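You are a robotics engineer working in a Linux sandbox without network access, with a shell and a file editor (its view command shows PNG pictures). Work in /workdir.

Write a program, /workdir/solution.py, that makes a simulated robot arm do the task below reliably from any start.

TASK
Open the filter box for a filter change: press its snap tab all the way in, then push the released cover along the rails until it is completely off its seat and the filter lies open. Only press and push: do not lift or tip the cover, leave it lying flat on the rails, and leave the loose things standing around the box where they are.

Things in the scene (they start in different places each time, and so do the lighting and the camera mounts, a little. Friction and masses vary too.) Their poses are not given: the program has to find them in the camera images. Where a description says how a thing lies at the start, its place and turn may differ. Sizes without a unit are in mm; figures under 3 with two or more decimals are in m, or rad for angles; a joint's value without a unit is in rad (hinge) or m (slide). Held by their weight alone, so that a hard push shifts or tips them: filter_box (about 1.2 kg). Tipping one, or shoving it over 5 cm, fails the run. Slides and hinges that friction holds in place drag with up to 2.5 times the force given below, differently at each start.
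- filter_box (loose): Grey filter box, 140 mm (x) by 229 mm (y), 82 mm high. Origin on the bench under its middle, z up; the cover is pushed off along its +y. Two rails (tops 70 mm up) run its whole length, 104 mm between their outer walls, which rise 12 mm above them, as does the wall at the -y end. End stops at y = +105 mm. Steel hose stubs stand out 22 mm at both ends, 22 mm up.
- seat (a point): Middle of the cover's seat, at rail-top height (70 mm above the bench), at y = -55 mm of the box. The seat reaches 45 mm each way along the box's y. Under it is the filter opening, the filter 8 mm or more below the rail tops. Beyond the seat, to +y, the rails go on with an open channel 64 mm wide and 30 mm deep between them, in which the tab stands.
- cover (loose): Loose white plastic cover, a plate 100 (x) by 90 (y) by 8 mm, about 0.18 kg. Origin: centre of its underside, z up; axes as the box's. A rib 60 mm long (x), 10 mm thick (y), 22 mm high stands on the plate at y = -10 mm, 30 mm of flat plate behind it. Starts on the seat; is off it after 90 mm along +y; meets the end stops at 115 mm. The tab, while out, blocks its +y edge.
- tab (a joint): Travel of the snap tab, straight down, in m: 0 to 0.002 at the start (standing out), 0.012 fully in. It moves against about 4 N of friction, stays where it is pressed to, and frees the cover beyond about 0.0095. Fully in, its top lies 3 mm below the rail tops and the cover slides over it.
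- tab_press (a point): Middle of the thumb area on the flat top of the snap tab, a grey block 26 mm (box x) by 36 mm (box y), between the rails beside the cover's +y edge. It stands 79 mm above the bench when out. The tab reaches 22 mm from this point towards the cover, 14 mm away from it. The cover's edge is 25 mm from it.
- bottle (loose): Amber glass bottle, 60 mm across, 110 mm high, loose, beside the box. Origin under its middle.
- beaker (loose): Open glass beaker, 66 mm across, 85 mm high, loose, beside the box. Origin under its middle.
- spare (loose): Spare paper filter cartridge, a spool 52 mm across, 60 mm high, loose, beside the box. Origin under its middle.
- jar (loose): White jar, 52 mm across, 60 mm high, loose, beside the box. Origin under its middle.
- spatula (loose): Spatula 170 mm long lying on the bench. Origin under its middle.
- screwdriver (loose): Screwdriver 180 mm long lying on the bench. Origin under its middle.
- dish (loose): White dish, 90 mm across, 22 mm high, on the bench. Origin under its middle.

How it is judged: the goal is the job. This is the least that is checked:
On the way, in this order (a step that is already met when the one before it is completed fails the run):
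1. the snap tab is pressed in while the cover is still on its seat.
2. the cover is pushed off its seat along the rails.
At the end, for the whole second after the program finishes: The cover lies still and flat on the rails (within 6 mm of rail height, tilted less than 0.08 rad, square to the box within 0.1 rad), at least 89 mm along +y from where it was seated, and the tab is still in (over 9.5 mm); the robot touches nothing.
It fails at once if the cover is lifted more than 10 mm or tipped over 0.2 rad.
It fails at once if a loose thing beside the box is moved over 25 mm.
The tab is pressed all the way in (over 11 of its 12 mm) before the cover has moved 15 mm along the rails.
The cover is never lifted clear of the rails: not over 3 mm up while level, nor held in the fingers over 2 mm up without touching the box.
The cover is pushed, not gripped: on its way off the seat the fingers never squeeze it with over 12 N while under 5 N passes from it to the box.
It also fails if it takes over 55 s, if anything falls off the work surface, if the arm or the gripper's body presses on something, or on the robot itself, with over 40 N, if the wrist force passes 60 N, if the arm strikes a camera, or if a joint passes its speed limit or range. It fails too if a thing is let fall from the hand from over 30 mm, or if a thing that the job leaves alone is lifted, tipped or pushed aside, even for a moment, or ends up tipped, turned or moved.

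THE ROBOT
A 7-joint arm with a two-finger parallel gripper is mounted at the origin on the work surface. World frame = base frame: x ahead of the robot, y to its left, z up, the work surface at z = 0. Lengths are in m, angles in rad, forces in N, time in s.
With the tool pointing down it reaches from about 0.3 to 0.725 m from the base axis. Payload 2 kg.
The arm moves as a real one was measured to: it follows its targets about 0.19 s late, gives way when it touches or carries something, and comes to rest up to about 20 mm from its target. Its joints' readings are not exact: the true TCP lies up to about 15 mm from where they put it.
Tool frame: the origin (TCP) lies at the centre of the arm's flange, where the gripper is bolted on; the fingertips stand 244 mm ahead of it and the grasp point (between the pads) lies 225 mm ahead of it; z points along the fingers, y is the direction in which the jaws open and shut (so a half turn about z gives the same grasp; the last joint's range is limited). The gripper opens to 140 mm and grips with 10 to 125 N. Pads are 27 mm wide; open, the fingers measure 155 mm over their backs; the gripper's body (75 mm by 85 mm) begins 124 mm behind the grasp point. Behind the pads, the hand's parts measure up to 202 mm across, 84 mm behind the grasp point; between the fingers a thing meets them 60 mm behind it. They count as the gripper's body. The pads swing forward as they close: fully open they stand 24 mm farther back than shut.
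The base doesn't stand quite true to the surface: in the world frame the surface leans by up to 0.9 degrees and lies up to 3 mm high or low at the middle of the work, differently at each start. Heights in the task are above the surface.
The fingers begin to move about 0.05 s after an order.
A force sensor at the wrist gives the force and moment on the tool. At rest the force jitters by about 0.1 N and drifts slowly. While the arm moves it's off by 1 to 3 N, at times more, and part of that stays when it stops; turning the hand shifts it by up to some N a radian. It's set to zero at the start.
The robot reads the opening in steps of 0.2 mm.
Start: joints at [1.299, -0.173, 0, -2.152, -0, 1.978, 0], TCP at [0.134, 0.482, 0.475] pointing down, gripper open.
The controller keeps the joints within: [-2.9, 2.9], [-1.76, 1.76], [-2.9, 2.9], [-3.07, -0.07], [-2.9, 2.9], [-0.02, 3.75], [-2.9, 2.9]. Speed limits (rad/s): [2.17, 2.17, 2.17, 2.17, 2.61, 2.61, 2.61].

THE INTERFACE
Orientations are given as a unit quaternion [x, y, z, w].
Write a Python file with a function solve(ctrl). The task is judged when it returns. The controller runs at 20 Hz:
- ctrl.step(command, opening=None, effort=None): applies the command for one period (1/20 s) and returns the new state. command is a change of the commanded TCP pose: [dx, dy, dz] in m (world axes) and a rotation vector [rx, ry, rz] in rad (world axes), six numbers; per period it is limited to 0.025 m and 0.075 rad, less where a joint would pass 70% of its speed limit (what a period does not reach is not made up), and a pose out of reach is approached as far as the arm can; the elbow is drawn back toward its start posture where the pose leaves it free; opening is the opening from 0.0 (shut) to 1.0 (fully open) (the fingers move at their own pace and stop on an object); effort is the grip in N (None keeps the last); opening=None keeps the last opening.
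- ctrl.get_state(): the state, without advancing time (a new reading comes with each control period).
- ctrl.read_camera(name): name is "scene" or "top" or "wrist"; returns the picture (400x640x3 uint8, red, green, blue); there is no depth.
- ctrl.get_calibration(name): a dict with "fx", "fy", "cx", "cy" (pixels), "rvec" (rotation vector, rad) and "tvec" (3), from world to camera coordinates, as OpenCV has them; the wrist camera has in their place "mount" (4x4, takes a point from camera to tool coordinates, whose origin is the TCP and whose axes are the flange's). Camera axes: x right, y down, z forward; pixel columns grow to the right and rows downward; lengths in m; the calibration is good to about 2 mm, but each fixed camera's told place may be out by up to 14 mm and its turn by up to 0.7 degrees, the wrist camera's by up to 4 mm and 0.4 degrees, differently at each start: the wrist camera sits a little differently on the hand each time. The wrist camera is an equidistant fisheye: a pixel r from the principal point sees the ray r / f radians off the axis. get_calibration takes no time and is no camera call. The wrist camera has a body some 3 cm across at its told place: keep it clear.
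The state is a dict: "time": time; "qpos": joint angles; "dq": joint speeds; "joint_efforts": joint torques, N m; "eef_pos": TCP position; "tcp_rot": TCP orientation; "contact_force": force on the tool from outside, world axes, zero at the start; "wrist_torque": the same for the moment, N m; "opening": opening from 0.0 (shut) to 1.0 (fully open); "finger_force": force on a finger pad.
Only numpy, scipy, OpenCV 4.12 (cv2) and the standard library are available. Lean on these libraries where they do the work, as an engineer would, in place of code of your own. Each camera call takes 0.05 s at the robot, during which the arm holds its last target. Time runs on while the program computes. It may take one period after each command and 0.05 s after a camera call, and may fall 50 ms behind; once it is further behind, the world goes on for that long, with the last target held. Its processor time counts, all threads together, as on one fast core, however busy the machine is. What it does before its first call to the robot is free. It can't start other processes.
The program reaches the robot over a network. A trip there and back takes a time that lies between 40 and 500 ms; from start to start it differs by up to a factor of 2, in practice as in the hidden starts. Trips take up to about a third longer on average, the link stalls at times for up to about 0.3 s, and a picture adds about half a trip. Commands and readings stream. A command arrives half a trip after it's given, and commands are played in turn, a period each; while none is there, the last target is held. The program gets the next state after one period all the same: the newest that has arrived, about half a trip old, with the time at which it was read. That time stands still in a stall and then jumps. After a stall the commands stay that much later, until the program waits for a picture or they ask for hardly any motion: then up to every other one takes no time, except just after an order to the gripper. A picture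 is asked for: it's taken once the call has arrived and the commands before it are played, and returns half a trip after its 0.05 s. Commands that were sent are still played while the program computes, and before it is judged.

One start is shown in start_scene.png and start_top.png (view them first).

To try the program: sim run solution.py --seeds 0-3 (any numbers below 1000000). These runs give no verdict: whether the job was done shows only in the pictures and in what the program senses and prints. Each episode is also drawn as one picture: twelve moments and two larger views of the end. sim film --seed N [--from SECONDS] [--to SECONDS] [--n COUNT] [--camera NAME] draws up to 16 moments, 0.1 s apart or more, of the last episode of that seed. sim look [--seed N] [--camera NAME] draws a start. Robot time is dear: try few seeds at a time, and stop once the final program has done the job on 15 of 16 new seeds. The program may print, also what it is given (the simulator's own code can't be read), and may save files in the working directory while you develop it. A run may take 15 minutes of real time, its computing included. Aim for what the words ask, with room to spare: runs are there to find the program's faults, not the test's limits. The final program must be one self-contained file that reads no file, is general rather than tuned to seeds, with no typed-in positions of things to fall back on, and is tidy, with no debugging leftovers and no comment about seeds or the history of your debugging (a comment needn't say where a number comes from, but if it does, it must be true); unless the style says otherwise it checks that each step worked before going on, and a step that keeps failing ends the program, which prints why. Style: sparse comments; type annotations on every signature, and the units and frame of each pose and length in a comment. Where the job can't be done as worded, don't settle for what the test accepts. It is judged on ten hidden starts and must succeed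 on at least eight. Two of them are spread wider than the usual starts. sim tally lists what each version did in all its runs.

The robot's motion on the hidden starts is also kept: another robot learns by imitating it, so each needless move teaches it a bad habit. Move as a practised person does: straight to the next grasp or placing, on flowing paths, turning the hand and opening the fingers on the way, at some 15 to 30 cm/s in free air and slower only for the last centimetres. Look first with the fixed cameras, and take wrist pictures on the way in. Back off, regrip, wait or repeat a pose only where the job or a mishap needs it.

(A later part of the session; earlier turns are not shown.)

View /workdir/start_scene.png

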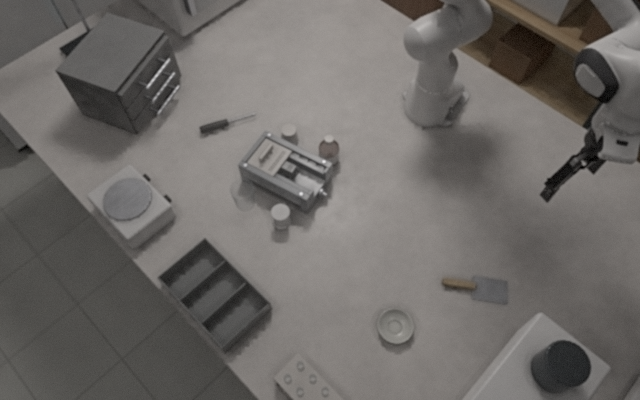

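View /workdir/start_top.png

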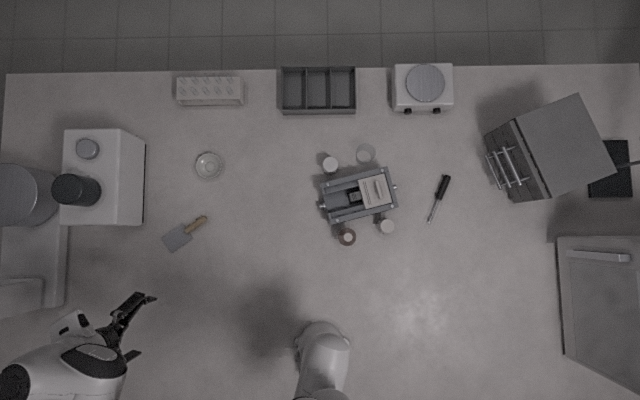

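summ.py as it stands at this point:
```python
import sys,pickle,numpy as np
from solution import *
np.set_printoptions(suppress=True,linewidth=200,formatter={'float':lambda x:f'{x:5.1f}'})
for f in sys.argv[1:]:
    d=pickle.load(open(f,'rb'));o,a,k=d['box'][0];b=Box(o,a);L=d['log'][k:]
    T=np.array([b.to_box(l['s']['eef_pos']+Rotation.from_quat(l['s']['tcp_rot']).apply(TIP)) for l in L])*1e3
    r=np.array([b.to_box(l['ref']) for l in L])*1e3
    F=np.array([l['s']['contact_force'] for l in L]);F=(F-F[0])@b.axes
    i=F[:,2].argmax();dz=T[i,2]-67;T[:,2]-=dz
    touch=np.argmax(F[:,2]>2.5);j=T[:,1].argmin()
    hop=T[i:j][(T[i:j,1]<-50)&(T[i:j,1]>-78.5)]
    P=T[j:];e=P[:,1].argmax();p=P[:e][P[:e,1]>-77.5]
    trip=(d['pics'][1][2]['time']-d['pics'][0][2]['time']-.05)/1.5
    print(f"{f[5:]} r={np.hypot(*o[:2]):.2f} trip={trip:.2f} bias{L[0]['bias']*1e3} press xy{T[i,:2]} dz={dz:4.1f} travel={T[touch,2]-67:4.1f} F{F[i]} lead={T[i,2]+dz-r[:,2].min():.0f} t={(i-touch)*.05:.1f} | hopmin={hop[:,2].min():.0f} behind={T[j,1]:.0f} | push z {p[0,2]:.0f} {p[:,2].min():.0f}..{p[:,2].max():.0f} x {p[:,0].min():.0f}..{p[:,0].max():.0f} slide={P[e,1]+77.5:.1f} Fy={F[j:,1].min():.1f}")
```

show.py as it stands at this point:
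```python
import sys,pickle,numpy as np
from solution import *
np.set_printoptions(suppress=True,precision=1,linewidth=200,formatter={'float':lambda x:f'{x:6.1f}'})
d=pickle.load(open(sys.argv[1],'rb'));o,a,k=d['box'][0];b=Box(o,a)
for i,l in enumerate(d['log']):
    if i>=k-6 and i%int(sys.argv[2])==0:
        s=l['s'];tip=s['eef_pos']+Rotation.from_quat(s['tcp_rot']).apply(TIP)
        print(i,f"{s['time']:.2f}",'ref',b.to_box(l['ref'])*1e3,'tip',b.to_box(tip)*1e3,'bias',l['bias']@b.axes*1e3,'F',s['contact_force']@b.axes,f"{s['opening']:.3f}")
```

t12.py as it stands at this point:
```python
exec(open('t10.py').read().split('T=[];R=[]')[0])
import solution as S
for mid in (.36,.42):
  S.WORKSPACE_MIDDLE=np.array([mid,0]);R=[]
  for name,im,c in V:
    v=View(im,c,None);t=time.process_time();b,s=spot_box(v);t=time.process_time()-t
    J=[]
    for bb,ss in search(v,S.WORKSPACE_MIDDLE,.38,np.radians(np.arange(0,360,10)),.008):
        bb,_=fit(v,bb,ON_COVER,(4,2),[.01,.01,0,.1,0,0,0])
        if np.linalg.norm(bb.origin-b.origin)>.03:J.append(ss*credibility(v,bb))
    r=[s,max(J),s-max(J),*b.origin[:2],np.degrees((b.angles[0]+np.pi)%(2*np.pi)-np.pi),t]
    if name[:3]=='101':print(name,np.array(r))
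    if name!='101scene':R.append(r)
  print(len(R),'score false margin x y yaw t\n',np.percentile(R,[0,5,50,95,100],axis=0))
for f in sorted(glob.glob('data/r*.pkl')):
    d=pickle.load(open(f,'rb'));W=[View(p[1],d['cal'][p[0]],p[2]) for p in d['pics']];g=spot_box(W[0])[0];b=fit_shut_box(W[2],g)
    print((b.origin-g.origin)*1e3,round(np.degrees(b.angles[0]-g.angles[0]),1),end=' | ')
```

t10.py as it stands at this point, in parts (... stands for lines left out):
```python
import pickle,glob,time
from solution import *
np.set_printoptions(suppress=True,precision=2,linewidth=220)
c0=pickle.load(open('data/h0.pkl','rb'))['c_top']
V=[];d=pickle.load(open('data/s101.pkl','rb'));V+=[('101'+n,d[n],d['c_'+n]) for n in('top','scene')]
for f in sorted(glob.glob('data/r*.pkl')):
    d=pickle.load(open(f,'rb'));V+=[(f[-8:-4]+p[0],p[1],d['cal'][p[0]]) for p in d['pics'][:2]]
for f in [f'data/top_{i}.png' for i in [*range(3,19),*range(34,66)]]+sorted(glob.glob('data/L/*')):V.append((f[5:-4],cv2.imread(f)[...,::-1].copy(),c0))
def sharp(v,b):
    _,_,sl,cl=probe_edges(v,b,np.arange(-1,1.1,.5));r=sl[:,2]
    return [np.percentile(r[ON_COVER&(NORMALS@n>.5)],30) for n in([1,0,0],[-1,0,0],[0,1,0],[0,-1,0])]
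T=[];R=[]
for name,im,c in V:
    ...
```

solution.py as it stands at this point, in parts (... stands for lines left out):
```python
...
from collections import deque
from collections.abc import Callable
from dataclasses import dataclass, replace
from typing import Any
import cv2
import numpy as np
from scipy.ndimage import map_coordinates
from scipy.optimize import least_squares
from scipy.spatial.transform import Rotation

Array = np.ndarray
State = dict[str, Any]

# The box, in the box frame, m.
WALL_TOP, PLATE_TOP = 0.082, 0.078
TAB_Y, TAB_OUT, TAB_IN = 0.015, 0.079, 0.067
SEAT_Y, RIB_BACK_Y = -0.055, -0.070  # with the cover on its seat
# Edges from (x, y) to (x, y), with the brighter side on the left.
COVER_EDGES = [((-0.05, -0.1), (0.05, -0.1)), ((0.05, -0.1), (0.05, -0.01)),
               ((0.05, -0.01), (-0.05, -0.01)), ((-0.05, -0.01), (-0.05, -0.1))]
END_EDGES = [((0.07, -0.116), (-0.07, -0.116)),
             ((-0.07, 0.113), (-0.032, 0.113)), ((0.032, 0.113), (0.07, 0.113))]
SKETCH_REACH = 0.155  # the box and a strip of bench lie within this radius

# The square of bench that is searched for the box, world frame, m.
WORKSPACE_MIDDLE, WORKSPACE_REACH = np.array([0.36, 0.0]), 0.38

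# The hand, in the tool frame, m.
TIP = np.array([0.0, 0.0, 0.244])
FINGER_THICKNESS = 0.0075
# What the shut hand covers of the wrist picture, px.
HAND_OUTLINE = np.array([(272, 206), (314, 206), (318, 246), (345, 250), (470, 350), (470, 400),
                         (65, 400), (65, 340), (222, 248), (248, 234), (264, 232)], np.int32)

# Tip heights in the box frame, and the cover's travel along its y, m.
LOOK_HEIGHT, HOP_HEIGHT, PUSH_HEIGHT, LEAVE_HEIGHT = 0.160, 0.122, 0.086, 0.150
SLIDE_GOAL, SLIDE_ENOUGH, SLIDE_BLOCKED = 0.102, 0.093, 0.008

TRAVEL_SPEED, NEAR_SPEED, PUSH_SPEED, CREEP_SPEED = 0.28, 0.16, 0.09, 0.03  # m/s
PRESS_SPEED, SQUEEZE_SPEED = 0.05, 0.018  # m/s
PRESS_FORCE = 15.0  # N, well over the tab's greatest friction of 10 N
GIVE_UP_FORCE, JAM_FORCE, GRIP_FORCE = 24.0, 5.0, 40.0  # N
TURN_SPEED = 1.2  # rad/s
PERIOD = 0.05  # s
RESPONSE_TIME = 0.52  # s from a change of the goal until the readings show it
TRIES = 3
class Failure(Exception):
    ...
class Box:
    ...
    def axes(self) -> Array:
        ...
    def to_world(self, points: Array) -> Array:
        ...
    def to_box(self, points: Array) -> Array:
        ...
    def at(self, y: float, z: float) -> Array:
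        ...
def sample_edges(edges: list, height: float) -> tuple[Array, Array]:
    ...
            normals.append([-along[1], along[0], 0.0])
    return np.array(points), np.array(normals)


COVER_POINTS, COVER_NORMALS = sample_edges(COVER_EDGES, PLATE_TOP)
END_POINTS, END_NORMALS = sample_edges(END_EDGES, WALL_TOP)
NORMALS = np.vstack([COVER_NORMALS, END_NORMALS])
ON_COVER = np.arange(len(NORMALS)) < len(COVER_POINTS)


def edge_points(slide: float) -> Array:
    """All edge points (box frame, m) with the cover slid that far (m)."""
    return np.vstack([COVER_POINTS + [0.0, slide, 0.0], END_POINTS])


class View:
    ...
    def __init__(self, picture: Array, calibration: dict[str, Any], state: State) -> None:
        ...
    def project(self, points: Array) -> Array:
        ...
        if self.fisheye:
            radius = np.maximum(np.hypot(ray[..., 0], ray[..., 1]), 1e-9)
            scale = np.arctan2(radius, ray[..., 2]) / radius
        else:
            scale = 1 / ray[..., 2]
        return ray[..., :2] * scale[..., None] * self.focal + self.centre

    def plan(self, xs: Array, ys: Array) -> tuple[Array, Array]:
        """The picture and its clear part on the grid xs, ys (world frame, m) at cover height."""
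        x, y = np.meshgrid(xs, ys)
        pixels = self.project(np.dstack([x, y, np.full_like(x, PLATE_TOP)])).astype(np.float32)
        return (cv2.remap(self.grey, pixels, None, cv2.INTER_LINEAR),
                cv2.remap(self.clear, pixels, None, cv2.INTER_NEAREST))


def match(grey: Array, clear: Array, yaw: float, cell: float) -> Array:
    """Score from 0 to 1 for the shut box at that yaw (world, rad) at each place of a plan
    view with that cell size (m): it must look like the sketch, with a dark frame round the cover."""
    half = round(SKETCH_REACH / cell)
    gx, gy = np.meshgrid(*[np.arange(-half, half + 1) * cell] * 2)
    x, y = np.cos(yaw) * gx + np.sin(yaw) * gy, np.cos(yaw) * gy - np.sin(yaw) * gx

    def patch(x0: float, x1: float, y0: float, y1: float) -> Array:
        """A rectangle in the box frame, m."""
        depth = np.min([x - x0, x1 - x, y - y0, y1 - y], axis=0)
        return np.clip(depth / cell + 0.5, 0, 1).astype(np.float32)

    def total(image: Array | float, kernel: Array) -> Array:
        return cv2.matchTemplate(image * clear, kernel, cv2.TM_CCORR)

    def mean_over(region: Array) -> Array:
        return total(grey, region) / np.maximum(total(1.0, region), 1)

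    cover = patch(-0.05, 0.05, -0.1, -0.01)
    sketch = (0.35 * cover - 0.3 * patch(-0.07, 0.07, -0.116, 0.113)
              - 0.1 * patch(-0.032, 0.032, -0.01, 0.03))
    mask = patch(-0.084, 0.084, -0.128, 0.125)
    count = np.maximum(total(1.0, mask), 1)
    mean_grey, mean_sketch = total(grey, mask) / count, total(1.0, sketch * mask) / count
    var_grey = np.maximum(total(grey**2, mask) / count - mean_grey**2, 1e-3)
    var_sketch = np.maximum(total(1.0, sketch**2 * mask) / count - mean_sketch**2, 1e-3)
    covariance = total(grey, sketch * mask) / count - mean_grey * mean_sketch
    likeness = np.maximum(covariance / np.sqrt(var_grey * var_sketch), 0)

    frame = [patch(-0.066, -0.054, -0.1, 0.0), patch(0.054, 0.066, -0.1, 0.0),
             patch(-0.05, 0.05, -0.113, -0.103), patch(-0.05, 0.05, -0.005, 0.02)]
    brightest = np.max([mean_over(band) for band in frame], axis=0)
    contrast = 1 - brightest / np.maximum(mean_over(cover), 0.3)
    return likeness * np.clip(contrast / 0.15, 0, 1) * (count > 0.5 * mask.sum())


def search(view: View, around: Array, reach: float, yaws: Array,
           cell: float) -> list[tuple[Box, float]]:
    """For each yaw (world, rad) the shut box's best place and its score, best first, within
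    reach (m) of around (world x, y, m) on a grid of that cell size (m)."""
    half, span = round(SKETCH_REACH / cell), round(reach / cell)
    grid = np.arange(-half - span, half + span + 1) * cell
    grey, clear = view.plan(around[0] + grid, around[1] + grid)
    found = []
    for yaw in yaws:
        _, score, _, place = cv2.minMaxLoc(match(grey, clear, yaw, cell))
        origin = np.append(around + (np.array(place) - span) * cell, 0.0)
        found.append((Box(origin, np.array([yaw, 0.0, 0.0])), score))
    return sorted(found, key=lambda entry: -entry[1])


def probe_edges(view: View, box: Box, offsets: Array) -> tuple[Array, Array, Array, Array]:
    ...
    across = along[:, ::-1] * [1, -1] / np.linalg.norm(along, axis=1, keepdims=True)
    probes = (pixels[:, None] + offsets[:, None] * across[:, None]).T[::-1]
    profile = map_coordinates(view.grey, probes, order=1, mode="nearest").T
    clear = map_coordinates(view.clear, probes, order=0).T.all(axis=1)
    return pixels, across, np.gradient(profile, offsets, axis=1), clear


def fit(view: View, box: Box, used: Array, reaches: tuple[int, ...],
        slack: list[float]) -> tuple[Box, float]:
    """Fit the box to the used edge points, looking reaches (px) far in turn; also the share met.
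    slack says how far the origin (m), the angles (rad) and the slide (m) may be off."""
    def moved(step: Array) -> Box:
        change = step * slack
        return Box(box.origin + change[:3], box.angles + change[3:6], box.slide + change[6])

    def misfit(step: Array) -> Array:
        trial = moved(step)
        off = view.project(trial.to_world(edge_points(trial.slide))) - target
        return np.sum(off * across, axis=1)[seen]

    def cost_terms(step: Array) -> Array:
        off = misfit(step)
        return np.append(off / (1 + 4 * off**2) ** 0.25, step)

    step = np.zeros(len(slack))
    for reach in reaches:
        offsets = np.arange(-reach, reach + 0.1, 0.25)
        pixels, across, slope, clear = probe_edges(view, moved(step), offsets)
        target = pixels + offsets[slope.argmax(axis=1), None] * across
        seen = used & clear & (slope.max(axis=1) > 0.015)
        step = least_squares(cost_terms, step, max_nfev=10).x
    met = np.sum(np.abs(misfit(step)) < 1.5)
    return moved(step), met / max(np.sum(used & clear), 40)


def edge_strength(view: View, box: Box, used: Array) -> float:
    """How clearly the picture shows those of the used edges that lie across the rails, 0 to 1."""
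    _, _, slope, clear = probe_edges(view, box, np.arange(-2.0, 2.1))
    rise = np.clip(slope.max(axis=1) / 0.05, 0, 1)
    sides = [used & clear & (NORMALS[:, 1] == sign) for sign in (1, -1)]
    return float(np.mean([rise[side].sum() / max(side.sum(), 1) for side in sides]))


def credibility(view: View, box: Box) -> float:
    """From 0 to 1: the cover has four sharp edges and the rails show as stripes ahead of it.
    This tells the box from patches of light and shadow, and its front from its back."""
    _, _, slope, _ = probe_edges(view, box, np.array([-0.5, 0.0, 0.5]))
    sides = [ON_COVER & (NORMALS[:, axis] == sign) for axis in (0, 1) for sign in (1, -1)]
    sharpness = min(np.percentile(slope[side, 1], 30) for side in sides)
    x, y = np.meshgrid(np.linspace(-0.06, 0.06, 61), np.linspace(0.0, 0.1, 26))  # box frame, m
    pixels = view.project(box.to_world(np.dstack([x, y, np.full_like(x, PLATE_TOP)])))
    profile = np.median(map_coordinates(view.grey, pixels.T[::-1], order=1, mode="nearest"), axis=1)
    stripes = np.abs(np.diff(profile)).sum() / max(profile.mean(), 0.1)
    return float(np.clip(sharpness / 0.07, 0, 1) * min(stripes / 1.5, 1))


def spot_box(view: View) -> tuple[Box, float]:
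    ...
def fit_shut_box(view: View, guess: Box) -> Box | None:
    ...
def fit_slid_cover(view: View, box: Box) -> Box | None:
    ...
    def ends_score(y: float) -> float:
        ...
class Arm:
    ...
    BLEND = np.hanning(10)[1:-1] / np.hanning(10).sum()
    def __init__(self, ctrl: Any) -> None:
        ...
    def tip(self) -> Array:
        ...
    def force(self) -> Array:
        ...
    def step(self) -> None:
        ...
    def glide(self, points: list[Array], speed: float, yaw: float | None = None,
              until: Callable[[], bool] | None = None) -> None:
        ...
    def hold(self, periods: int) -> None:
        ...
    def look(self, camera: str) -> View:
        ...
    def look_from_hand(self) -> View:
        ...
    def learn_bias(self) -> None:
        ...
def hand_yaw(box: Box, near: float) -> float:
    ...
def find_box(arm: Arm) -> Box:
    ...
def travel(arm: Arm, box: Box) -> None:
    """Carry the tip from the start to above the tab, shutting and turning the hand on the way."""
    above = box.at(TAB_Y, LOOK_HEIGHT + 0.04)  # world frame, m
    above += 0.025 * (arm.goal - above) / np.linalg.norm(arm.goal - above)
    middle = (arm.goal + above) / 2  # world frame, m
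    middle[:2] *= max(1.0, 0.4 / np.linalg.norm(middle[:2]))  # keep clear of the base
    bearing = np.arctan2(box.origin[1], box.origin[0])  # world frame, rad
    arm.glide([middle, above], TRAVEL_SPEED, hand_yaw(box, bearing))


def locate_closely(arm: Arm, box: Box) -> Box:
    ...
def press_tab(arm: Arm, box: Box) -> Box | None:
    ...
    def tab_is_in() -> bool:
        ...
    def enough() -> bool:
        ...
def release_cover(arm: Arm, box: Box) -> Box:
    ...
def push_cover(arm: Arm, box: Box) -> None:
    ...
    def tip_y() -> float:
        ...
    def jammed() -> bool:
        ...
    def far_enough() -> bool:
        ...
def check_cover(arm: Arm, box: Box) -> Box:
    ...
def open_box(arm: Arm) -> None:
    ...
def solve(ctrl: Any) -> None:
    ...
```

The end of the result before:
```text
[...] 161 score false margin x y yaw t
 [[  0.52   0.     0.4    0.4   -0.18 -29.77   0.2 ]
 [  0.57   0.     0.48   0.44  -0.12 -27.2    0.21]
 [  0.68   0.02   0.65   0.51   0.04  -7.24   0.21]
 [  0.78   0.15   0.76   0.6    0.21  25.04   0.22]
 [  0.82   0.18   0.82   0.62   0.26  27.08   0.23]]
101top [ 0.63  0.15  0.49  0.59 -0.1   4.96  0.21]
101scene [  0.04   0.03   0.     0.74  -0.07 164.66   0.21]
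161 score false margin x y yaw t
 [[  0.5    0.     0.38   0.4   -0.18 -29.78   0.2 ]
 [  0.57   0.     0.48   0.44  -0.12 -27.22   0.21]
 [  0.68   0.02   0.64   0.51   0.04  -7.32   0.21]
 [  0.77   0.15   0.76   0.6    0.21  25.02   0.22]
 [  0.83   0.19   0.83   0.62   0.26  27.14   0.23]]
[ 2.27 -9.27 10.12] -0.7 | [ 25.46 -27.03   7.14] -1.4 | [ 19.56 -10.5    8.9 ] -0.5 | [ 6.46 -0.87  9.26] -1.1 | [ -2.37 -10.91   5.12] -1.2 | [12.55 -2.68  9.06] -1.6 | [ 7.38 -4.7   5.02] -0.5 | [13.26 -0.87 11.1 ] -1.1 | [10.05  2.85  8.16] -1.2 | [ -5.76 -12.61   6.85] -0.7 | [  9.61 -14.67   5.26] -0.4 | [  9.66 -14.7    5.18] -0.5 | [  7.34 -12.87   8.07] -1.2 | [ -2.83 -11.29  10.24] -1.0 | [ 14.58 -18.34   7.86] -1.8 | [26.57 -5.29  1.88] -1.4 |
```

```bash
cd /workdir; md5sum solution.py; sim run solution.py --seeds 101 | grep -v drawn; sim run solution.py --seeds 1000-1007 | grep -v drawn
```

```text
cd39f6e477ea859f5d94bdf5be6d649f  solution.py
seed 101: ran (12.47 s, 0.39 s of it while the program computed)
  peaks (forces smoothed over 0.04 s; joint_speed as a share of its limit): {'wrist_N': 18.84, 'joint_speed': 0.28}
  printed:
    pressed with 15.2 N, the tip 65.1 mm above the bench
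    the cover lies 100.7 mm along the rails
    done: the tab is in and the filter lies open
1 run
seed 1000: ran (12.48 s, 0.39 s of it while the program computed)
  peaks (forces smoothed over 0.04 s; joint_speed as a share of its limit): {'wrist_N': 20.37, 'joint_speed': 0.22}
  printed:
    pressed with 16.3 N, the tip 66.8 mm above the bench
    the cover lies 102.0 mm along the rails
    done: the tab is in and the filter lies open
seed 1001: ran (13.23 s, 0.39 s of it while the program computed)
  peaks (forces smoothed over 0.04 s; joint_speed as a share of its limit): {'wrist_N': 21.08, 'joint_speed': 0.22}
  printed:
    pressed with 15.6 N, the tip 68.0 mm above the bench
    the cover lies 104.7 mm along the rails
    done: the tab is in and the filter lies open
seed 1002: ran (12.25 s, 0.39 s of it while the program computed)
  peaks (forces smoothed over 0.04 s; joint_speed as a share of its limit): {'wrist_N': 18.52, 'joint_speed': 0.24}
  printed:
    pressed with 15.1 N, the tip 63.4 mm above the bench
    the cover lies 101.3 mm along the rails
    done: the tab is in and the filter lies open
seed 1003: ran (12.54 s, 0.38 s of it while the program computed)
  peaks (forces smoothed over 0.04 s; joint_speed as a share of its limit): {'wrist_N': 18.93, 'joint_speed': 0.26}
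  printed:
    pressed with 15.8 N, the tip 68.3 mm above the bench
    the cover lies 100.4 mm along the rails
    done: the tab is in and the filter lies open
seed 1004: ran (12.57 s, 0.43 s of it while the program computed)
  peaks (forces smoothed over 0.04 s; joint_speed as a share of its limit): {'wrist_N': 19.19, 'joint_speed': 0.24}
  printed:
    pressed with 15.3 N, the tip 63.7 mm above the bench
    the cover lies 101.5 mm along the rails
    done: the tab is in and the filter lies open
seed 1005: ran (13.44 s, 0.38 s of it while the program computed)
  peaks (forces smoothed over 0.04 s; joint_speed as a share of its limit): {'wrist_N': 20.08, 'joint_speed': 0.19}
  printed:
    pressed with 15.5 N, the tip 71.7 mm above the bench
    the wrist picture does not fit the cover on the rails
    the wrist picture does not fit the cover on the rails
    the wrist picture does not fit the cover on the rails
    stopped: the wrist camera does not show the cover lying on the rails
seed 1006: ran (12.44 s, 0.4 s of it while the program computed)
  peaks (forces smoothed over 0.04 s; joint_speed as a share of its limit): {'wrist_N': 21.49, 'joint_speed': 0.23}
  printed:
    pressed with 15.7 N, the tip 71.1 mm above the bench
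    the cover lies 100.3 mm along the rails
    done: the tab is in and the filter lies open
seed 1007: ran (11.75 s, 0.4 s of it while the program computed)
  peaks (forces smoothed over 0.04 s; joint_speed as a share of its limit): {'wrist_N': 18.18, 'joint_speed': 0.2}
  printed:
    pressed with 15.4 N, the tip 68.5 mm above the bench
    the cover lies 100.4 mm along the rails
    done: the tab is in and the filter lies open
8 run
```

```bash
cd /workdir; cp $(ls -t pics/film_*_1005.png | head -1) y.png; sed -i 's/ref=(a.BLEND@np.array(a.path))\[:3\]/ref=(a.BLEND@np.array(a.path))[:3]-a.bias/' wrap.txt; cat solution.py wrap.txt > dev.py; sim run dev.py --seeds 1005 | tee out.txt; f=$(grep -o 'data/r.*pkl' out.txt); python3 summ.py $f; python3 show.py $f 3 | cut -c1-75,100-; python3 - $f <<'E'
import pickle,cv2,numpy as np,sys
a=[p[1] for p in pickle.load(open(sys.argv[1],'rb'))['pics'] if p[0]=='wrist'][:4]
a=[cv2.resize(i[80:330,100:500,::-1],None,fx=2,fy=2) for i in a];a+=[a[0]*0]*(4-len(a))
cv2.imwrite('z.png',np.vstack([np.hstack(a[:2]),np.hstack(a[2:])]))
E
```

View /workdir/z.png

```text
seed 1005: ran (14.59 s, 0.63 s of it while the program computed)
  peaks (forces smoothed over 0.04 s; joint_speed as a share of its limit): {'wrist_N': 19.91, 'joint_speed': 0.19}
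  printed:
    the wrist picture does not fit the shut box
    the wrist picture does not fit the shut box
    pressed with 15.1 N, the tip 66.2 mm above the bench
    the cover lies 99.5 mm along the rails
    done: the tab is in and the filter lies open
    /workdir/data/r221112155.pkl
seed 1005 drawn, picture: /workdir/pics/film_39_1005.png
1 run
r221112155.pkl r=0.52 trip=1.82 bias[ -5.7  -0.0   6.3] press xy[ -7.0  12.4] dz=-0.8 travel=10.9 F[ -5.6  -1.5  24.6] lead=33 t=0.5 | hopmin=122 behind=-94 | push z 93 91..93 x -13..-10 slide=101.4 Fy=-0.9
69 4.61 ref [ -21.4    4.7  211.5] tip [ -16.9    4.1  179.6] bias [   0.0     0.3   -1.0] 0.000
72 4.76 ref [ -21.4    4.7  211.7] tip [ -16.0    4.2  193.0] bias [   0.0     0.5    0.0] 0.000
75 5.22 ref [ -15.7    4.3  205.2] tip [ -15.9    4.1  205.4] bias [  -5.6    -0.1   -0.5] 0.000
78 5.37 ref [ -14.6    5.0  197.9] tip [ -16.0    4.1  205.4] bias [  -5.6    -0.0   -0.4] 0.000
81 5.52 ref [ -11.5    7.1  177.3] tip [ -16.0    4.2  205.4] bias [  -5.6     0.2   -0.5] 0.000
84 5.66 ref [  -7.9    9.6  153.2] tip [ -17.0    4.2  203.6] bias [  -5.6    -0.1    0.6] 0.000
87 5.81 ref [  -4.2   12.1  129.1] tip [ -18.2    4.9  190.1] bias [  -5.6     0.2    0.9] 0.000
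90 5.96 ref [  -1.1   14.2  106.5] tip [ -15.7    6.9  165.7] bias [  -5.6     0.4   -0.0] 0.000
93 6.12 ref [  -0.0   15.0   90.1] tip [ -12.3    9.3  137.5] bias [  -5.6     0.6   -0.5] 0.000
96 6.27 ref [   0.0   15.0   79.7] tip [  -9.4   11.0  113.8] bias [  -5.6     0.8   -0.3] 0.000
99 6.42 ref [   0.0   15.0   72.1] tip [  -8.0   11.6   96.2] bias [  -5.6     0.2   -0.9] 0.000
102 6.57 ref [   0.0   15.0   64.8] tip [  -7.5   11.7   85.4] bias [  -5.67    0.9   -0.1] 0.000
105 6.72 ref [  -0.0   15.0   57.5] tip [  -7.3   11.7   78.7] bias [  -5.62   -0.2   -0.3] 0.000
108 6.86 ref [   0.0   15.0   50.9] tip [  -7.2   11.9   75.7] bias [  -5.64   -0.4    5.8] 0.000
111 7.02 ref [  -0.0   15.0   46.8] tip [  -7.2   12.0   73.7] bias [  -5.60   -0.2    6.0] 0.000
114 7.17 ref [   0.0   15.0   44.1] tip [  -7.2   12.2   69.1] bias [  -5.69   -0.2    6.0] 0.000
117 7.32 ref [   0.0   15.0   41.4] tip [  -6.9   12.5   66.3] bias [  -5.61   -0.6   10.7] 0.000
120 7.47 ref [   0.0   15.0   38.7] tip [  -6.9   12.5   66.3] bias [  -5.63   -0.6   11.2] 0.000
123 7.62 ref [   0.0   15.0   36.0] tip [  -6.9   12.5   66.2] bias [  -5.60   -1.0   13.6] 0.000
126 7.76 ref [   0.0   15.0   33.4] tip [  -6.9   12.4   66.2] bias [  -5.66   -1.3   15.6] 0.000
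129 7.91 ref [  -0.0   15.0   34.3] tip [  -6.8   12.5   66.2] bias [  -5.63   -1.7   17.6] 0.000
132 8.07 ref [   0.0   15.0   49.4] tip [  -6.8   12.5   66.1] bias [  -5.67   -1.6   19.1] 0.000
135 8.21 ref [  -0.0   14.9   72.0] tip [  -6.8   12.5   66.2] bias [  -5.61   -1.7   15.3] 0.000
138 8.36 ref [  -0.0    9.8   93.0] tip [  -6.6   12.6   66.6] bias [  -5.62   -0.6    3.8] -0.000
141 8.52 ref [  -0.0   -4.9  110.2] tip [  -4.3   13.4   70.2] bias [  -5.68    0.6   -1.4] -0.000
144 8.66 ref [  -0.0  -24.7  119.8] tip [  -2.0   11.3   84.1] bias [  -5.62    1.2   -0.6] -0.000
147 8.82 ref [  -0.0  -48.0  121.2] tip [  -0.4    0.3  104.9] bias [  -5.61    0.2   -0.1] -0.000
150 8.96 ref [  -0.0  -71.8  121.1] tip [   1.2  -17.3  118.9] bias [  -5.66    1.3    0.3] -0.000
153 9.12 ref [  -0.0  -90.3  115.7] tip [   4.3  -42.0  124.5] bias [  -5.61    0.8    0.5] -0.000
156 9.27 ref [  -0.0  -95.5   98.2] tip [   4.6  -66.5  122.7] bias [  -5.66    0.5   -0.1] -0.000
159 9.42 ref [  -0.0  -95.6   86.3] tip [   0.7  -86.0  117.0] bias [  -5.63   -0.5    0.9] -0.000
162 9.57 ref [  -0.0  -95.5   85.2] tip [  -5.1  -93.5  106.5] bias [  -5.62   -0.0    0.7] -0.000
165 9.72 ref [  -0.0  -91.4   85.2] tip [  -8.7  -94.0   95.4] bias [  -5.68    0.5   -0.4] -0.000
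168 9.87 ref [  -0.0  -80.0   85.2] tip [  -9.4  -93.8   91.2] bias [  -5.65    0.2   -0.1] -0.000
171 10.02 ref [  -0.0  -66.6   85.2] tip [  -9.3  -90.2   91.3] bias [  -5..6    0.1    0.1] -0.000
174 10.17 ref [  -0.0  -53.2   85.2] tip [  -9.9  -81.4   91.7] bias [  -5..7   -0.0    0.0] -0.000
177 10.32 ref [  -0.0  -39.8   85.2] tip [ -11.1  -70.6   91.8] bias [  -5..2   -0.2    0.5] -0.000
180 10.46 ref [  -0.0  -26.5   85.2] tip [ -12.0  -60.1   91.8] bias [  -5..7   -0.3    0.1] -0.000
183 10.61 ref [  -0.0  -13.1   85.2] tip [ -12.8  -48.1   91.8] bias [  -5..5   -0.9    0.3] -0.000
186 10.77 ref [  -0.0   -1.0   85.2] tip [ -12.9  -34.3   91.8] bias [  -5..8   -0.4    0.8] -0.000
189 10.92 ref [  -0.0    6.1   85.2] tip [ -12.7  -21.0   91.7] bias [  -5..2    0.0    0.7] -0.000
192 11.06 ref [  -0.0   10.7   85.2] tip [ -12.4   -9.7   91.5] bias [  -5..4    0.1    0.7] -0.000
195 11.22 ref [  -0.0   15.1   85.2] tip [ -12.0   -1.3   91.1] bias [  -5..6    0.1    0.4] -0.000
198 11.37 ref [  -0.0   19.6   85.2] tip [ -11.5    2.8   90.8] bias [  -5..3   -0.1    0.1] -0.000
201 11.52 ref [  -0.0   24.0   85.2] tip [ -11.1    6.4   90.8] bias [  -5..6   -0.4    0.4] -0.000
204 11.67 ref [  -0.0   28.4   85.2] tip [ -10.8   10.7   91.0] bias [  -5..5   -0.4    0.2] -0.000
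207 11.82 ref [  -0.0   31.5   85.2] tip [ -10.6   15.3   91.0] bias [  -5..5    0.0    0.2] -0.000
210 11.96 ref [  -0.0   32.0   85.3] tip [ -10.5   19.6   90.9] bias [  -5..0    0.2    0.3] -0.000
213 12.11 ref [  -0.0   25.5   87.9] tip [ -10.3   23.0   90.8] bias [  -5..2    0.2    0.3] -0.000
216 12.27 ref [  -0.0   12.4  100.0] tip [ -10.2   23.9   90.6] bias [  -5..4   -0.0   -0.0] -0.000
219 12.42 ref [  -0.0    6.5  121.6] tip [  -9.3   22.8   90.9] bias [  -5..1    1.3   -0.7] -0.000
222 12.56 ref [  -0.0    3.6  141.9] tip [  -4.9   17.4   95.7] bias [  -5..8    0.4   -1.3] -0.000
225 12.72 ref [  -0.0    2.5  149.0] tip [  -1.9   10.4  114.0] bias [  -5..6   -0.0   -0.4] -0.000
228 12.86 ref [  -0.0    2.5  149.2] tip [  -0.6    7.9  135.9] bias [  -5..5    0.8    1.0] -0.000
```

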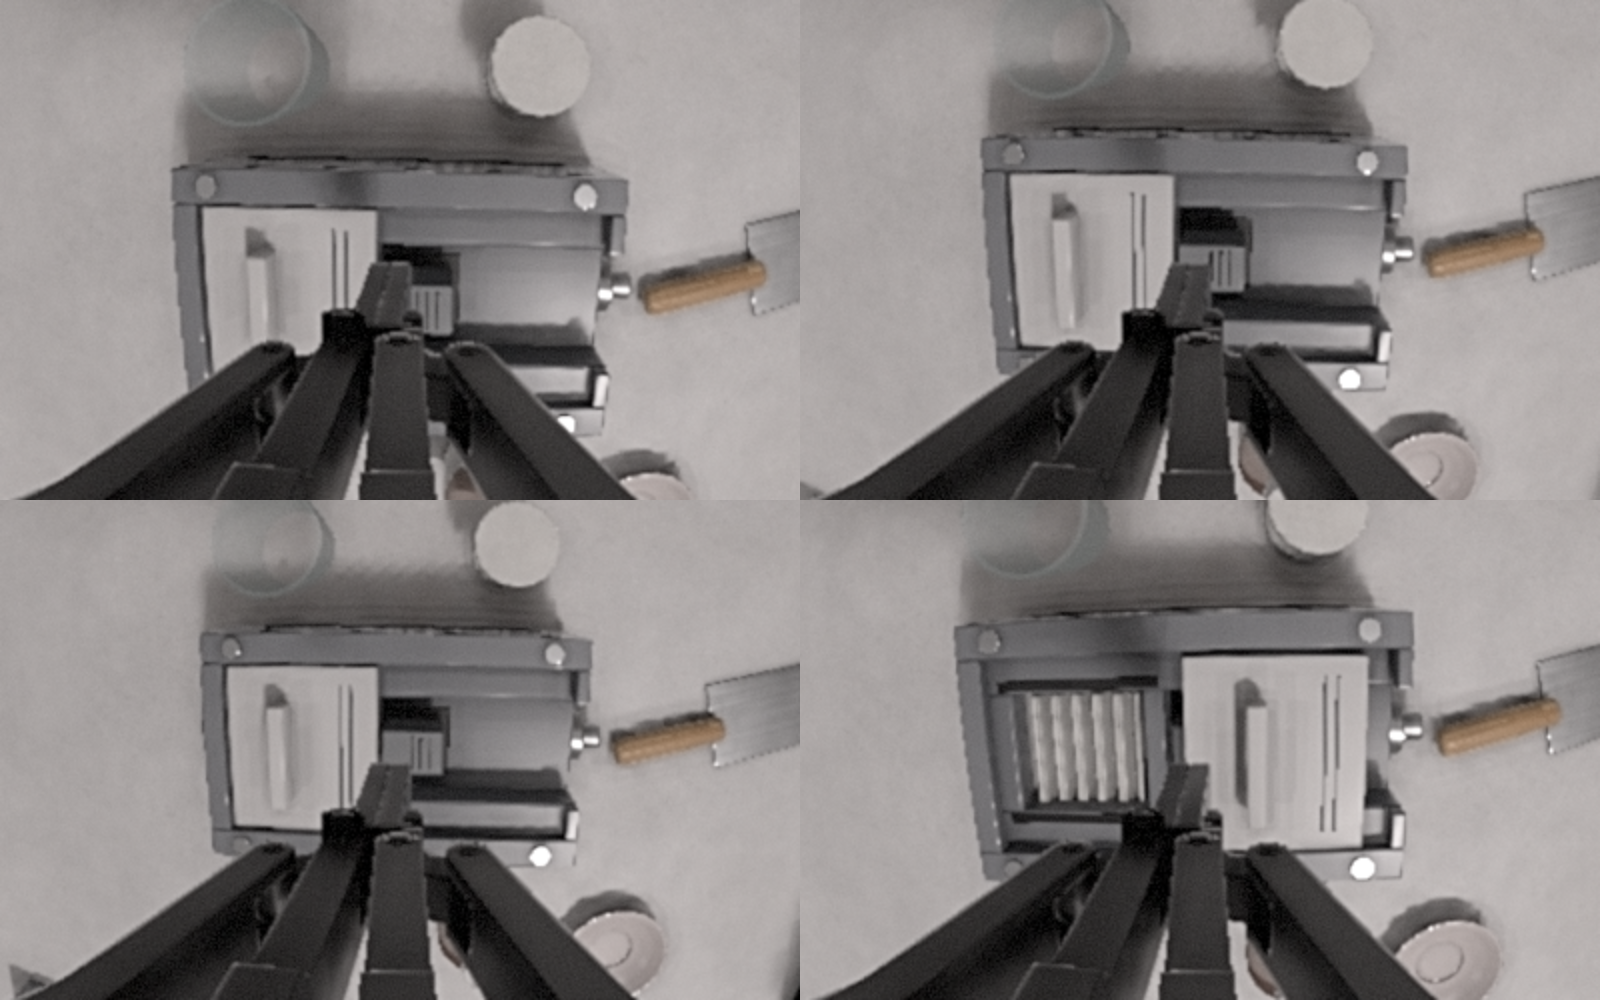

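```bash
cd /workdir; cat > t13.py <<'E'
import pickle,sys
from solution import *
np.set_printoptions(suppress=True,precision=4,linewidth=200)
d=pickle.load(open(sys.argv[1],'rb'));W=[View(p[1],d['cal'][p[0]],p[2]) for p in d['pics']];g=spot_box(W[0])[0];print(g,d['box'][0]);out=[]
for v,p in list(zip(W,d['pics']))[1:4]:
    b0,s=search(v,g.origin[:2],.06,g.angles[0]+np.radians(np.arange(-12,13,4)),.005)[0]
    b1,m1=fit(v,b0,ON_COVER,(10,5),[0.02, 0.02, 0.02, 0.1, 0.002, 0.002, 0]);b2,m2=fit(v,b1,np.ones_like(ON_COVER),(5,4,2),[0.02, 0.02, 0.02, 0.1, 0.02, 0.005, 0.001])
    print(s,b0,m1,b1,m2,b2,sep='\n  ')
    im=cv2.resize(p[1][...,::-1],None,fx=2,fy=2)
    for b,c in((b0,(255,0,0)),(b1,(0,255,0)),(b2,(0,0,255))):
        for q in v.project(b.to_world(edge_points(b.slide))):cv2.circle(im,tuple((q*2+.5).round().astype(int)),1,c,-1)
    out.append(im[220:640,300:900])
cv2.imwrite('z.png',np.hstack(out))
E
python3 t13.py data/r221112155.pkl
```

View /workdir/z.png

View /workdir/y.png

```text
Box(origin=array([0.4559, 0.1965, 0.    ]), angles=array([0.1426, 0.    , 0.    ]), slide=np.float64(0.0)) (array([0.4764, 0.2041, 0.0085]), array([ 0.1111, -0.0238, -0.0017]), 75)
0.45432889461517334
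  Box(origin=array([0.4509, 0.2015, 0.    ]), angles=array([0.2124, 0.    , 0.    ]), slide=0.0)
  0.7222222222222222
  Box(origin=array([0.4515, 0.2043, 0.0115]), angles=array([ 0.1358, -0.    , -0.0001]), slide=np.float64(0.0))
  0.7553956834532374
  Box(origin=array([0.4535, 0.2025, 0.0055]), angles=array([ 0.1016, -0.0166,  0.0011]), slide=np.float64(-0.0005920305890015178))
0.5300432443618774
  Box(origin=array([0.4559, 0.2015, 0.    ]), angles=array([0.2822, 0.    , 0.    ]), slide=0.0)
  0.7
  Box(origin=array([0.4553, 0.2051, 0.0141]), angles=array([ 0.1335, -0.0001, -0.0001]), slide=np.float64(0.0))
  0.6772151898734177
  Box(origin=array([0.4543, 0.2018, 0.0062]), angles=array([ 0.0974, -0.0285,  0.0007]), slide=np.float64(-0.0003956184254944288))
0.5502336621284485
  Box(origin=array([0.4709, 0.2015, 0.    ]), angles=array([0.1426, 0.    , 0.    ]), slide=0.0)
  1.0
  Box(origin=array([0.4756, 0.2065, 0.0134]), angles=array([ 0.1093, -0.    , -0.    ]), slide=np.float64(0.0))
  0.9655172413793104
  Box(origin=array([0.4764, 0.2041, 0.0085]), angles=array([ 0.1111, -0.0238, -0.0017]), slide=np.float64(-9.745484277989301e-05))
```

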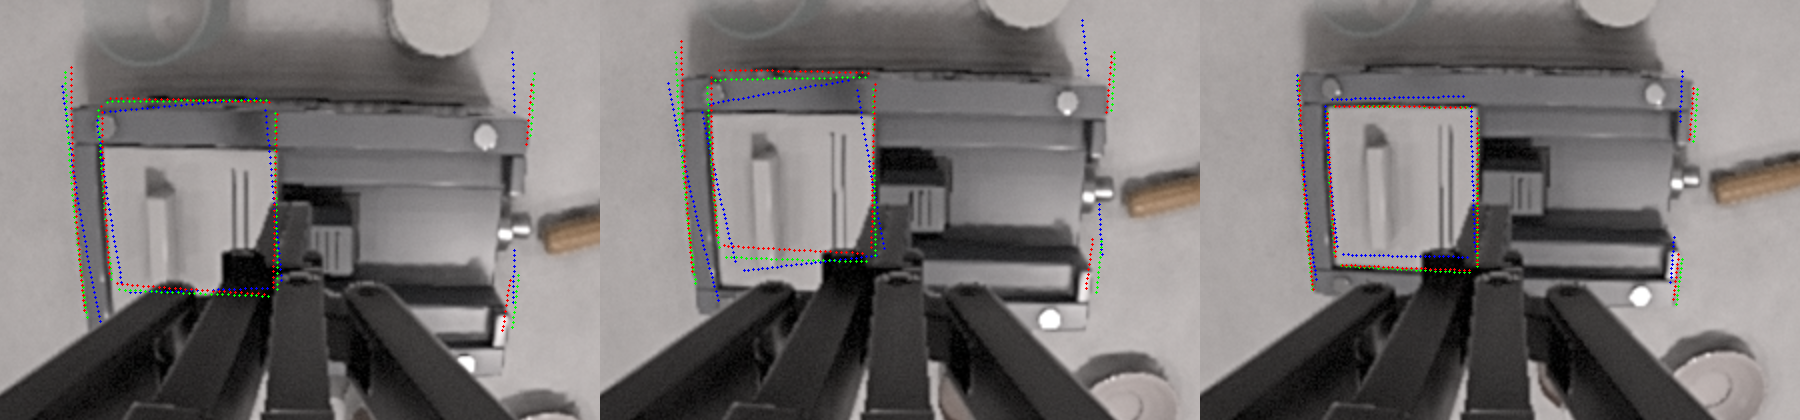

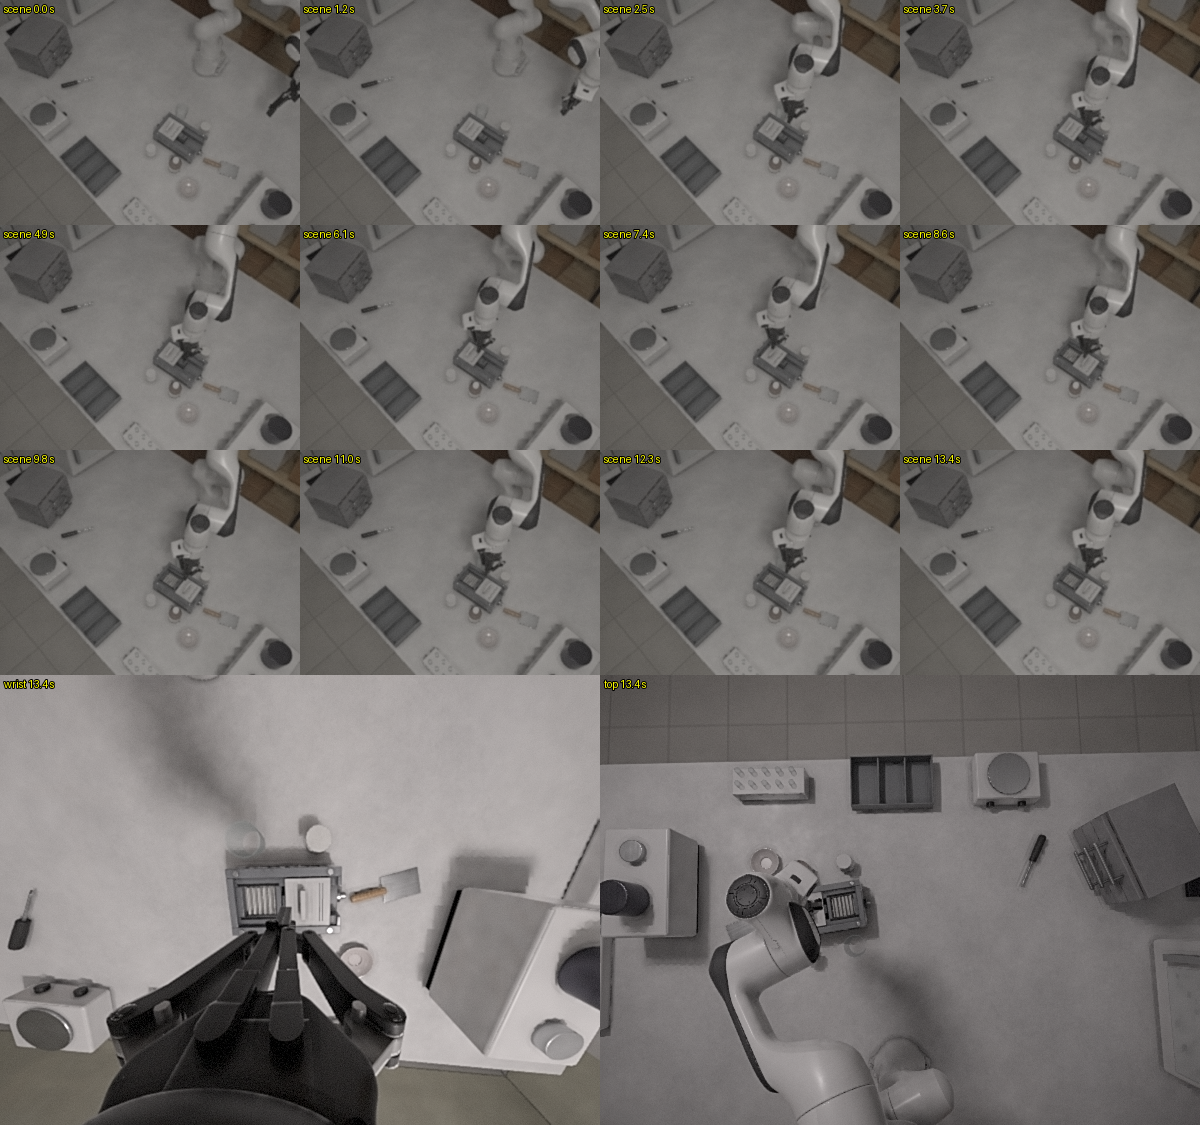

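```bash
cd /workdir; cp solution.py v_prev.py; python3 - <<'E'
s=open('solution.py').read()
def rep(a,b):
    global s
    assert s.count(a)==1,a
    s=s.replace(a,b)
rep("SKETCH_REACH = 0.155  # the box and a strip of bench lie within this radius","""# Areas that are compared with a picture, as x0, x1, y0, y1, and a radius that holds them.
BOX_AND_BENCH, COVER_AND_FRAME = (-0.084, 0.084, -0.128, 0.125), (-0.066, 0.066, -0.112, 0.03)
SKETCH_REACH = 0.155""")
rep("State = dict[str, Any]\n","State = dict[str, Any]\nArea = tuple[float, float, float, float]\n")
rep("ON_COVER = np.arange(len(NORMALS)) < len(COVER_POINTS)\n","ON_COVER = np.arange(len(NORMALS)) < len(COVER_POINTS)\nCOVER_SIDES = [ON_COVER & (NORMALS[:, axis] == sign) for axis in (0, 1) for sign in (1, -1)]\n")
rep('''    def plan(self''','''    def brightness(self, points: Array) -> Array:
        """The picture's grey level at world points (m)."""
        return map_coordinates(self.grey, self.project(points).T[::-1], order=1, mode="nearest").T

    def plan(self''')
rep("def match(grey: Array, clear: Array, yaw: float, cell: float) -> Array:","def match(grey: Array, clear: Array, area: Area, yaw: float, cell: float) -> Array:")
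rep('''    """Score from 0 to 1 for the shut box at that yaw (world, rad) at each place of a plan
    view with that cell size (m): it must look like the sketch, with a dark frame round the cover."""''','''    """Score from 0 to 1 for the shut box at that yaw (world, rad) at each place of a plan view
    with that cell size (m): the area looks like a sketch of it and the cover has a dark frame."""''')
rep("mask = patch(-0.084, 0.084, -0.128, 0.125)","mask = patch(*area)")
rep("def search(view: View, around: Array,","def search(view: View, area: Area, around: Array,")
rep("match(grey, clear, yaw, cell))","match(grey, clear, area, yaw, cell))")
rep('''def fit(view: View, box: Box, used: Array, reaches: tuple[int, ...],
        slack: list[float]) -> tuple[Box, float]:
    """Fit the box to the used edge points, looking reaches (px) far in turn; also the share met.''','''def fit(view: View, box: Box, used: Array, reaches: tuple[int, ...], slack: list[float]) -> Box:
    """Fit the box to the used edge points, looking reaches (px) far for them in turn.''')
rep('''        off = view.project(trial.to_world(edge_points(trial.slide))) - target
        return np.sum(off * across, axis=1)[seen]

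    def cost_terms(step: Array) -> Array:
        off = misfit(step)
''','''        off = view.project(trial.to_world(edge_points(trial.slide))) - target
        off = np.sum(off * across, axis=1)[seen]
''')
rep('''least_squares(cost_terms, step, max_nfev=10).x
    met = np.sum(np.abs(misfit(step)) < 1.5)
    return moved(step), met / max(np.sum(used & clear), 40)''','''least_squares(misfit, step, max_nfev=10).x
    return moved(step)''')
a=s.index('def credibility');b=s.index('class Arm')
s=s[:a]+'''def shows_cover(view: View, box: Box) -> bool:
    """Whether three or more sides of the cover are in sight, each sharp and white inside."""
    _, _, slope, clear = probe_edges(view, box, np.arange(-1.5, 1.6, 0.5))
    sides = [side & clear for side in COVER_SIDES if np.sum(side & clear) >= 10]
    if len(sides) < 3:
        return False
    inside = view.brightness(box.to_world(edge_points(box.slide) + 0.005 * NORMALS))
    white = np.median(inside[ON_COVER & clear])
    good = (slope.max(axis=1) > 0.05 * white) & (inside > 0.75 * white)
    return all(good[side].mean() > 0.6 for side in sides)


def credibility(view: View, box: Box) -> float:
    """From 0 to 1: the cover has four sharp edges and the rails show as stripes ahead of it.
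    This tells the box from patches of light and shadow, and its front from its back."""
    _, _, slope, _ = probe_edges(view, box, np.array([-0.5, 0.0, 0.5]))
    sharpness = min(np.percentile(slope[side, 1], 30) for side in COVER_SIDES)
    x, y = np.meshgrid(np.linspace(-0.06, 0.06, 61), np.linspace(0.0, 0.1, 26))  # box frame, m
    ahead = view.brightness(box.to_world(np.dstack([x, y, np.full_like(x, PLATE_TOP)])))
    profile = np.median(ahead, axis=0)
    stripes = np.abs(np.diff(profile)).sum() / max(profile.mean(), 0.1)
    return float(np.clip(sharpness / 0.07, 0, 1) * min(stripes / 1.5, 1))


def spot_box(view: View) -> tuple[Box, float]:
    """The likeliest pose of the shut box in a fixed camera's picture, and its score."""
    yaws = np.radians(np.arange(0, 360, 10))
    candidates = search(view, BOX_AND_BENCH, WORKSPACE_MIDDLE, WORKSPACE_REACH, yaws, 0.008)
    judged = []
    for box, score in candidates[:14]:
        box = fit(view, box, ON_COVER, (4, 2), [0.01, 0.01, 0, 0.1, 0, 0, 0])
        judged.append((box, score * credibility(view, box)))
    return max(judged, key=lambda entry: entry[1])


def fit_shut_box(view: View, guess: Box) -> Box | None:
    """The pose of the shut box in a wrist picture, if it shows there."""
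    yaws = guess.angles[0] + np.radians(np.arange(-8, 9, 4))
    for box, _ in search(view, COVER_AND_FRAME, guess.origin[:2], 0.06, yaws, 0.004):
        box = fit(view, box, ON_COVER, (9, 4), [0.02, 0.02, 0.02, 0.1, 0.002, 0.002, 0])
        box = fit(view, box, np.ones_like(ON_COVER), (5, 4, 2),
                  [0.02, 0.02, 0.02, 0.1, 0.02, 0.005, 0.001])
        if shows_cover(view, box) and edge_strength(view, box, ~ON_COVER) > 0.3:
            return box
    return None


def fit_slid_cover(view: View, box: Box) -> Box | None:
    """The box with its cover's present travel, if the wrist picture shows the cover on it."""
    def ends_score(y: float) -> float:
        """For the box shifted by y (box frame, m); of two alike, the smaller shift wins."""
        return edge_strength(view, replace(box, origin=box.at(y, 0.0)), ~ON_COVER) - 10 * abs(y)

    ends = replace(box, origin=box.at(max(np.arange(-0.01, 0.04, 0.002), key=ends_score), 0.0))
    ends = fit(view, ends, ~ON_COVER, (4, 2), [0.002, 0.002, 0.002, 0.02, 0, 0, 0])
    if edge_strength(view, ends, ~ON_COVER) < 0.3:
        return None
    slid = [replace(ends, slide=slide) for slide in np.arange(0.0, 0.12, 0.002)]
    slid.sort(key=lambda trial: -edge_strength(view, trial, ON_COVER))
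    for cover in slid[:8]:
        cover = fit(view, cover, ON_COVER, (9, 3), [0.005, 0.005, 0.005, 0.05, 0, 0, 0])
        if shows_cover(view, cover):
            middle = ends.to_box(cover.at(SEAT_Y + cover.slide, PLATE_TOP))  # box frame, m
            return Box(np.append(ends.origin[:2], box.origin[2]), ends.angles, middle[1] - SEAT_Y)
    return None


'''+s[b:]
rep("0.160, 0.122,","0.180, 0.122,")
rep("LOOK_HEIGHT + 0.04)","LOOK_HEIGHT + 0.035)")
open('solution.py','w').write(s)
E
cat > t14.py <<'E'
import pickle,glob,sys,time
import solution as S
from solution import *
np.set_printoptions(suppress=True,precision=1,linewidth=200)
rng=np.random.default_rng(0);H=S.HAND_OUTLINE.copy()
def shares(view,box):
    _, _, slope, clear = probe_edges(view, box, np.arange(-1.5, 1.6, 0.5))
    inside = view.brightness(box.to_world(edge_points(box.slide) + 0.005 * NORMALS));white = np.median(inside[ON_COVER & clear])
    sd=[s&clear for s in COVER_SIDES if (s&clear).sum()>=10]
    return len(sd),round(min(np.percentile(slope.max(1)[s],40) for s in sd)/white,2),round(min(np.percentile(inside[s],40) for s in sd)/white,2)
for f in sys.argv[1:]:
    d=pickle.load(open(f,'rb'));g=spot_box(View(d['pics'][0][1],d['cal']['top'],None))[0];o,a,k=d['box'][0]
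    Wp=[p for p in d['pics'] if p[0]=='wrist']
    for p in [p for p in Wp if p[3]<=k]:
        v=View(p[1],d['cal']['wrist'],p[2]);t=time.process_time();b=fit_shut_box(v,g);t=time.process_time()-t
        if b is None: print(f,'NONE');continue
        # extra occlusion and a worse guess
        E=[];bad=0
        for up in (0,10,20,30):
            S.HAND_OUTLINE=H-[0,up];S.HAND_OUTLINE[5:7,1]=400;S.HAND_OUTLINE=S.HAND_OUTLINE.astype(np.int32);v2=View(p[1],d['cal']['wrist'],p[2]);S.HAND_OUTLINE=H
            for _ in range(2):
                b2=fit_shut_box(v2,Box(b.origin*[1,1,0]+np.r_[rng.uniform(-.04,.04,2),0],np.array([b.angles[0]+rng.uniform(-.08,.08),0,0])))
                E.append(np.nan if b2 is None else np.linalg.norm(b2.at(TAB_Y,.079)-b.at(TAB_Y,.079))*1e3)
        for dx in(-.022,-.012,.012,.022):
            w=fit(v,replace(b,origin=b.to_world(np.array([dx,0,0]))),np.ones_like(ON_COVER),(5,4,2),[0.02, 0.02, 0.02, 0.1, 0.02, 0.005, 0.001])
            bad+=shows_cover(v,w) and np.linalg.norm(w.origin-b.origin)>.005
        p2=Wp[-1];v3=View(p2[1],d['cal']['wrist'],p2[2]);c=fit_slid_cover(v3,b)
        print(f[-8:-4],f'{t:.2f}',(b.at(TAB_Y,.079)-Box(o,a).at(TAB_Y,.079))*1e3,shares(v,b),round(edge_strength(v,b,~ON_COVER),2),np.array(E),'wrong accepted',bad,c and (round(c.slide*1e3,1),round(edge_strength(v3,c,~ON_COVER),2)))
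E
python3 t14.py data/r*.pkl | sed 's/np.float[0-9]*//g'; sed -i 's/search(v,S.WORK/search(v,BOX_AND_BENCH,S.WORK/; s/bb,_=fit/bb=fit/; s/for mid in (.36,.42)/for mid in (.36,)/; /^for f in sorted/,$d' t12.py; sed -i "s/for p in d\['pics'\]\[:2\]\]/for p in d['pics'][:2] if p[0]!='wrist']/" t10.py; python3 t12.py
```

```text
8181 0.06 [ 0. -0.  0.] (3, (0.21), (0.99)) 0.78 [ 0.  0. nan nan nan nan nan nan] wrong accepted 0 ((105.5), 0.79)
8084 0.06 [-0. -0.  0.] (4, (0.19), (0.83)) 0.86 [0.  0.  0.4 0.3 0.4 0.4 nan nan] wrong accepted 0 ((100.5), 0.77)
data/r220218250.pkl NONE
data/r220218702.pkl NONE
9039 0.06 [ 0.1 -0.  -0. ] (3, (0.19), (0.95)) 0.73 [0.  0.1 0.1 0.1 nan nan nan nan] wrong accepted 0 ((108.3), 0.71)
data/r220304164.pkl NONE
data/r220304500.pkl NONE
data/r220304501.pkl NONE
data/r220305462.pkl NONE
6752 0.06 [-0. -0. -0.] (3, (0.18), (0.87)) 0.76 [0.  0.  0.3 0.3 0.4 0.5 nan nan] wrong accepted 0 None
data/r220373757.pkl NONE
data/r220454113.pkl NONE
6611 0.06 [-0. -0.  0.] (3, (0.23), (0.99)) 0.87 [ 0.  0. nan nan nan nan nan nan] wrong accepted 0 ((103.8), 0.81)
6617 0.06 [ 0. -0. -0.] (3, (0.17), (0.95)) 0.83 [ 0.  0. nan nan nan nan nan nan] wrong accepted 0 ((110.2), 0.78)
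6960 0.06 [ 0. -0. -0.] (3, (0.19), (0.98)) 0.79 [0.  0.1 1.4 1.6 1.7 1.5 nan nan] wrong accepted 0 ((103.8), 0.91)
data/r220468039.pkl NONE
data/r221112155.pkl NONE
2155 0.06 [-1.   1.1  0.8] (3, (0.24), (0.99)) 0.9 [0.1 0.1 nan nan nan nan nan nan] wrong accepted 0 ((99.7), 0.91)
2155 0.06 [ 0.1 -0.  -0.2] (3, (0.23), (0.99)) 0.86 [0.3 0.3 0.9 0.8 nan nan nan nan] wrong accepted 0 ((99.5), 0.91)
101top [ 0.64  0.12  0.52  0.59 -0.1   5.04  0.21]
101scene [ 0.03  0.02  0.    0.69 -0.03 78.33  0.22]
162 score false margin x y yaw t
 [[  0.52   0.     0.4    0.4   -0.18 -29.77   0.2 ]
 [  0.57   0.     0.48   0.44  -0.11 -27.19   0.21]
 [  0.68   0.02   0.65   0.51   0.04  -7.1    0.21]
 [  0.78   0.15   0.76   0.6    0.21  25.02   0.22]
 [  0.82   0.18   0.82   0.62   0.26  27.08   0.24]]
```

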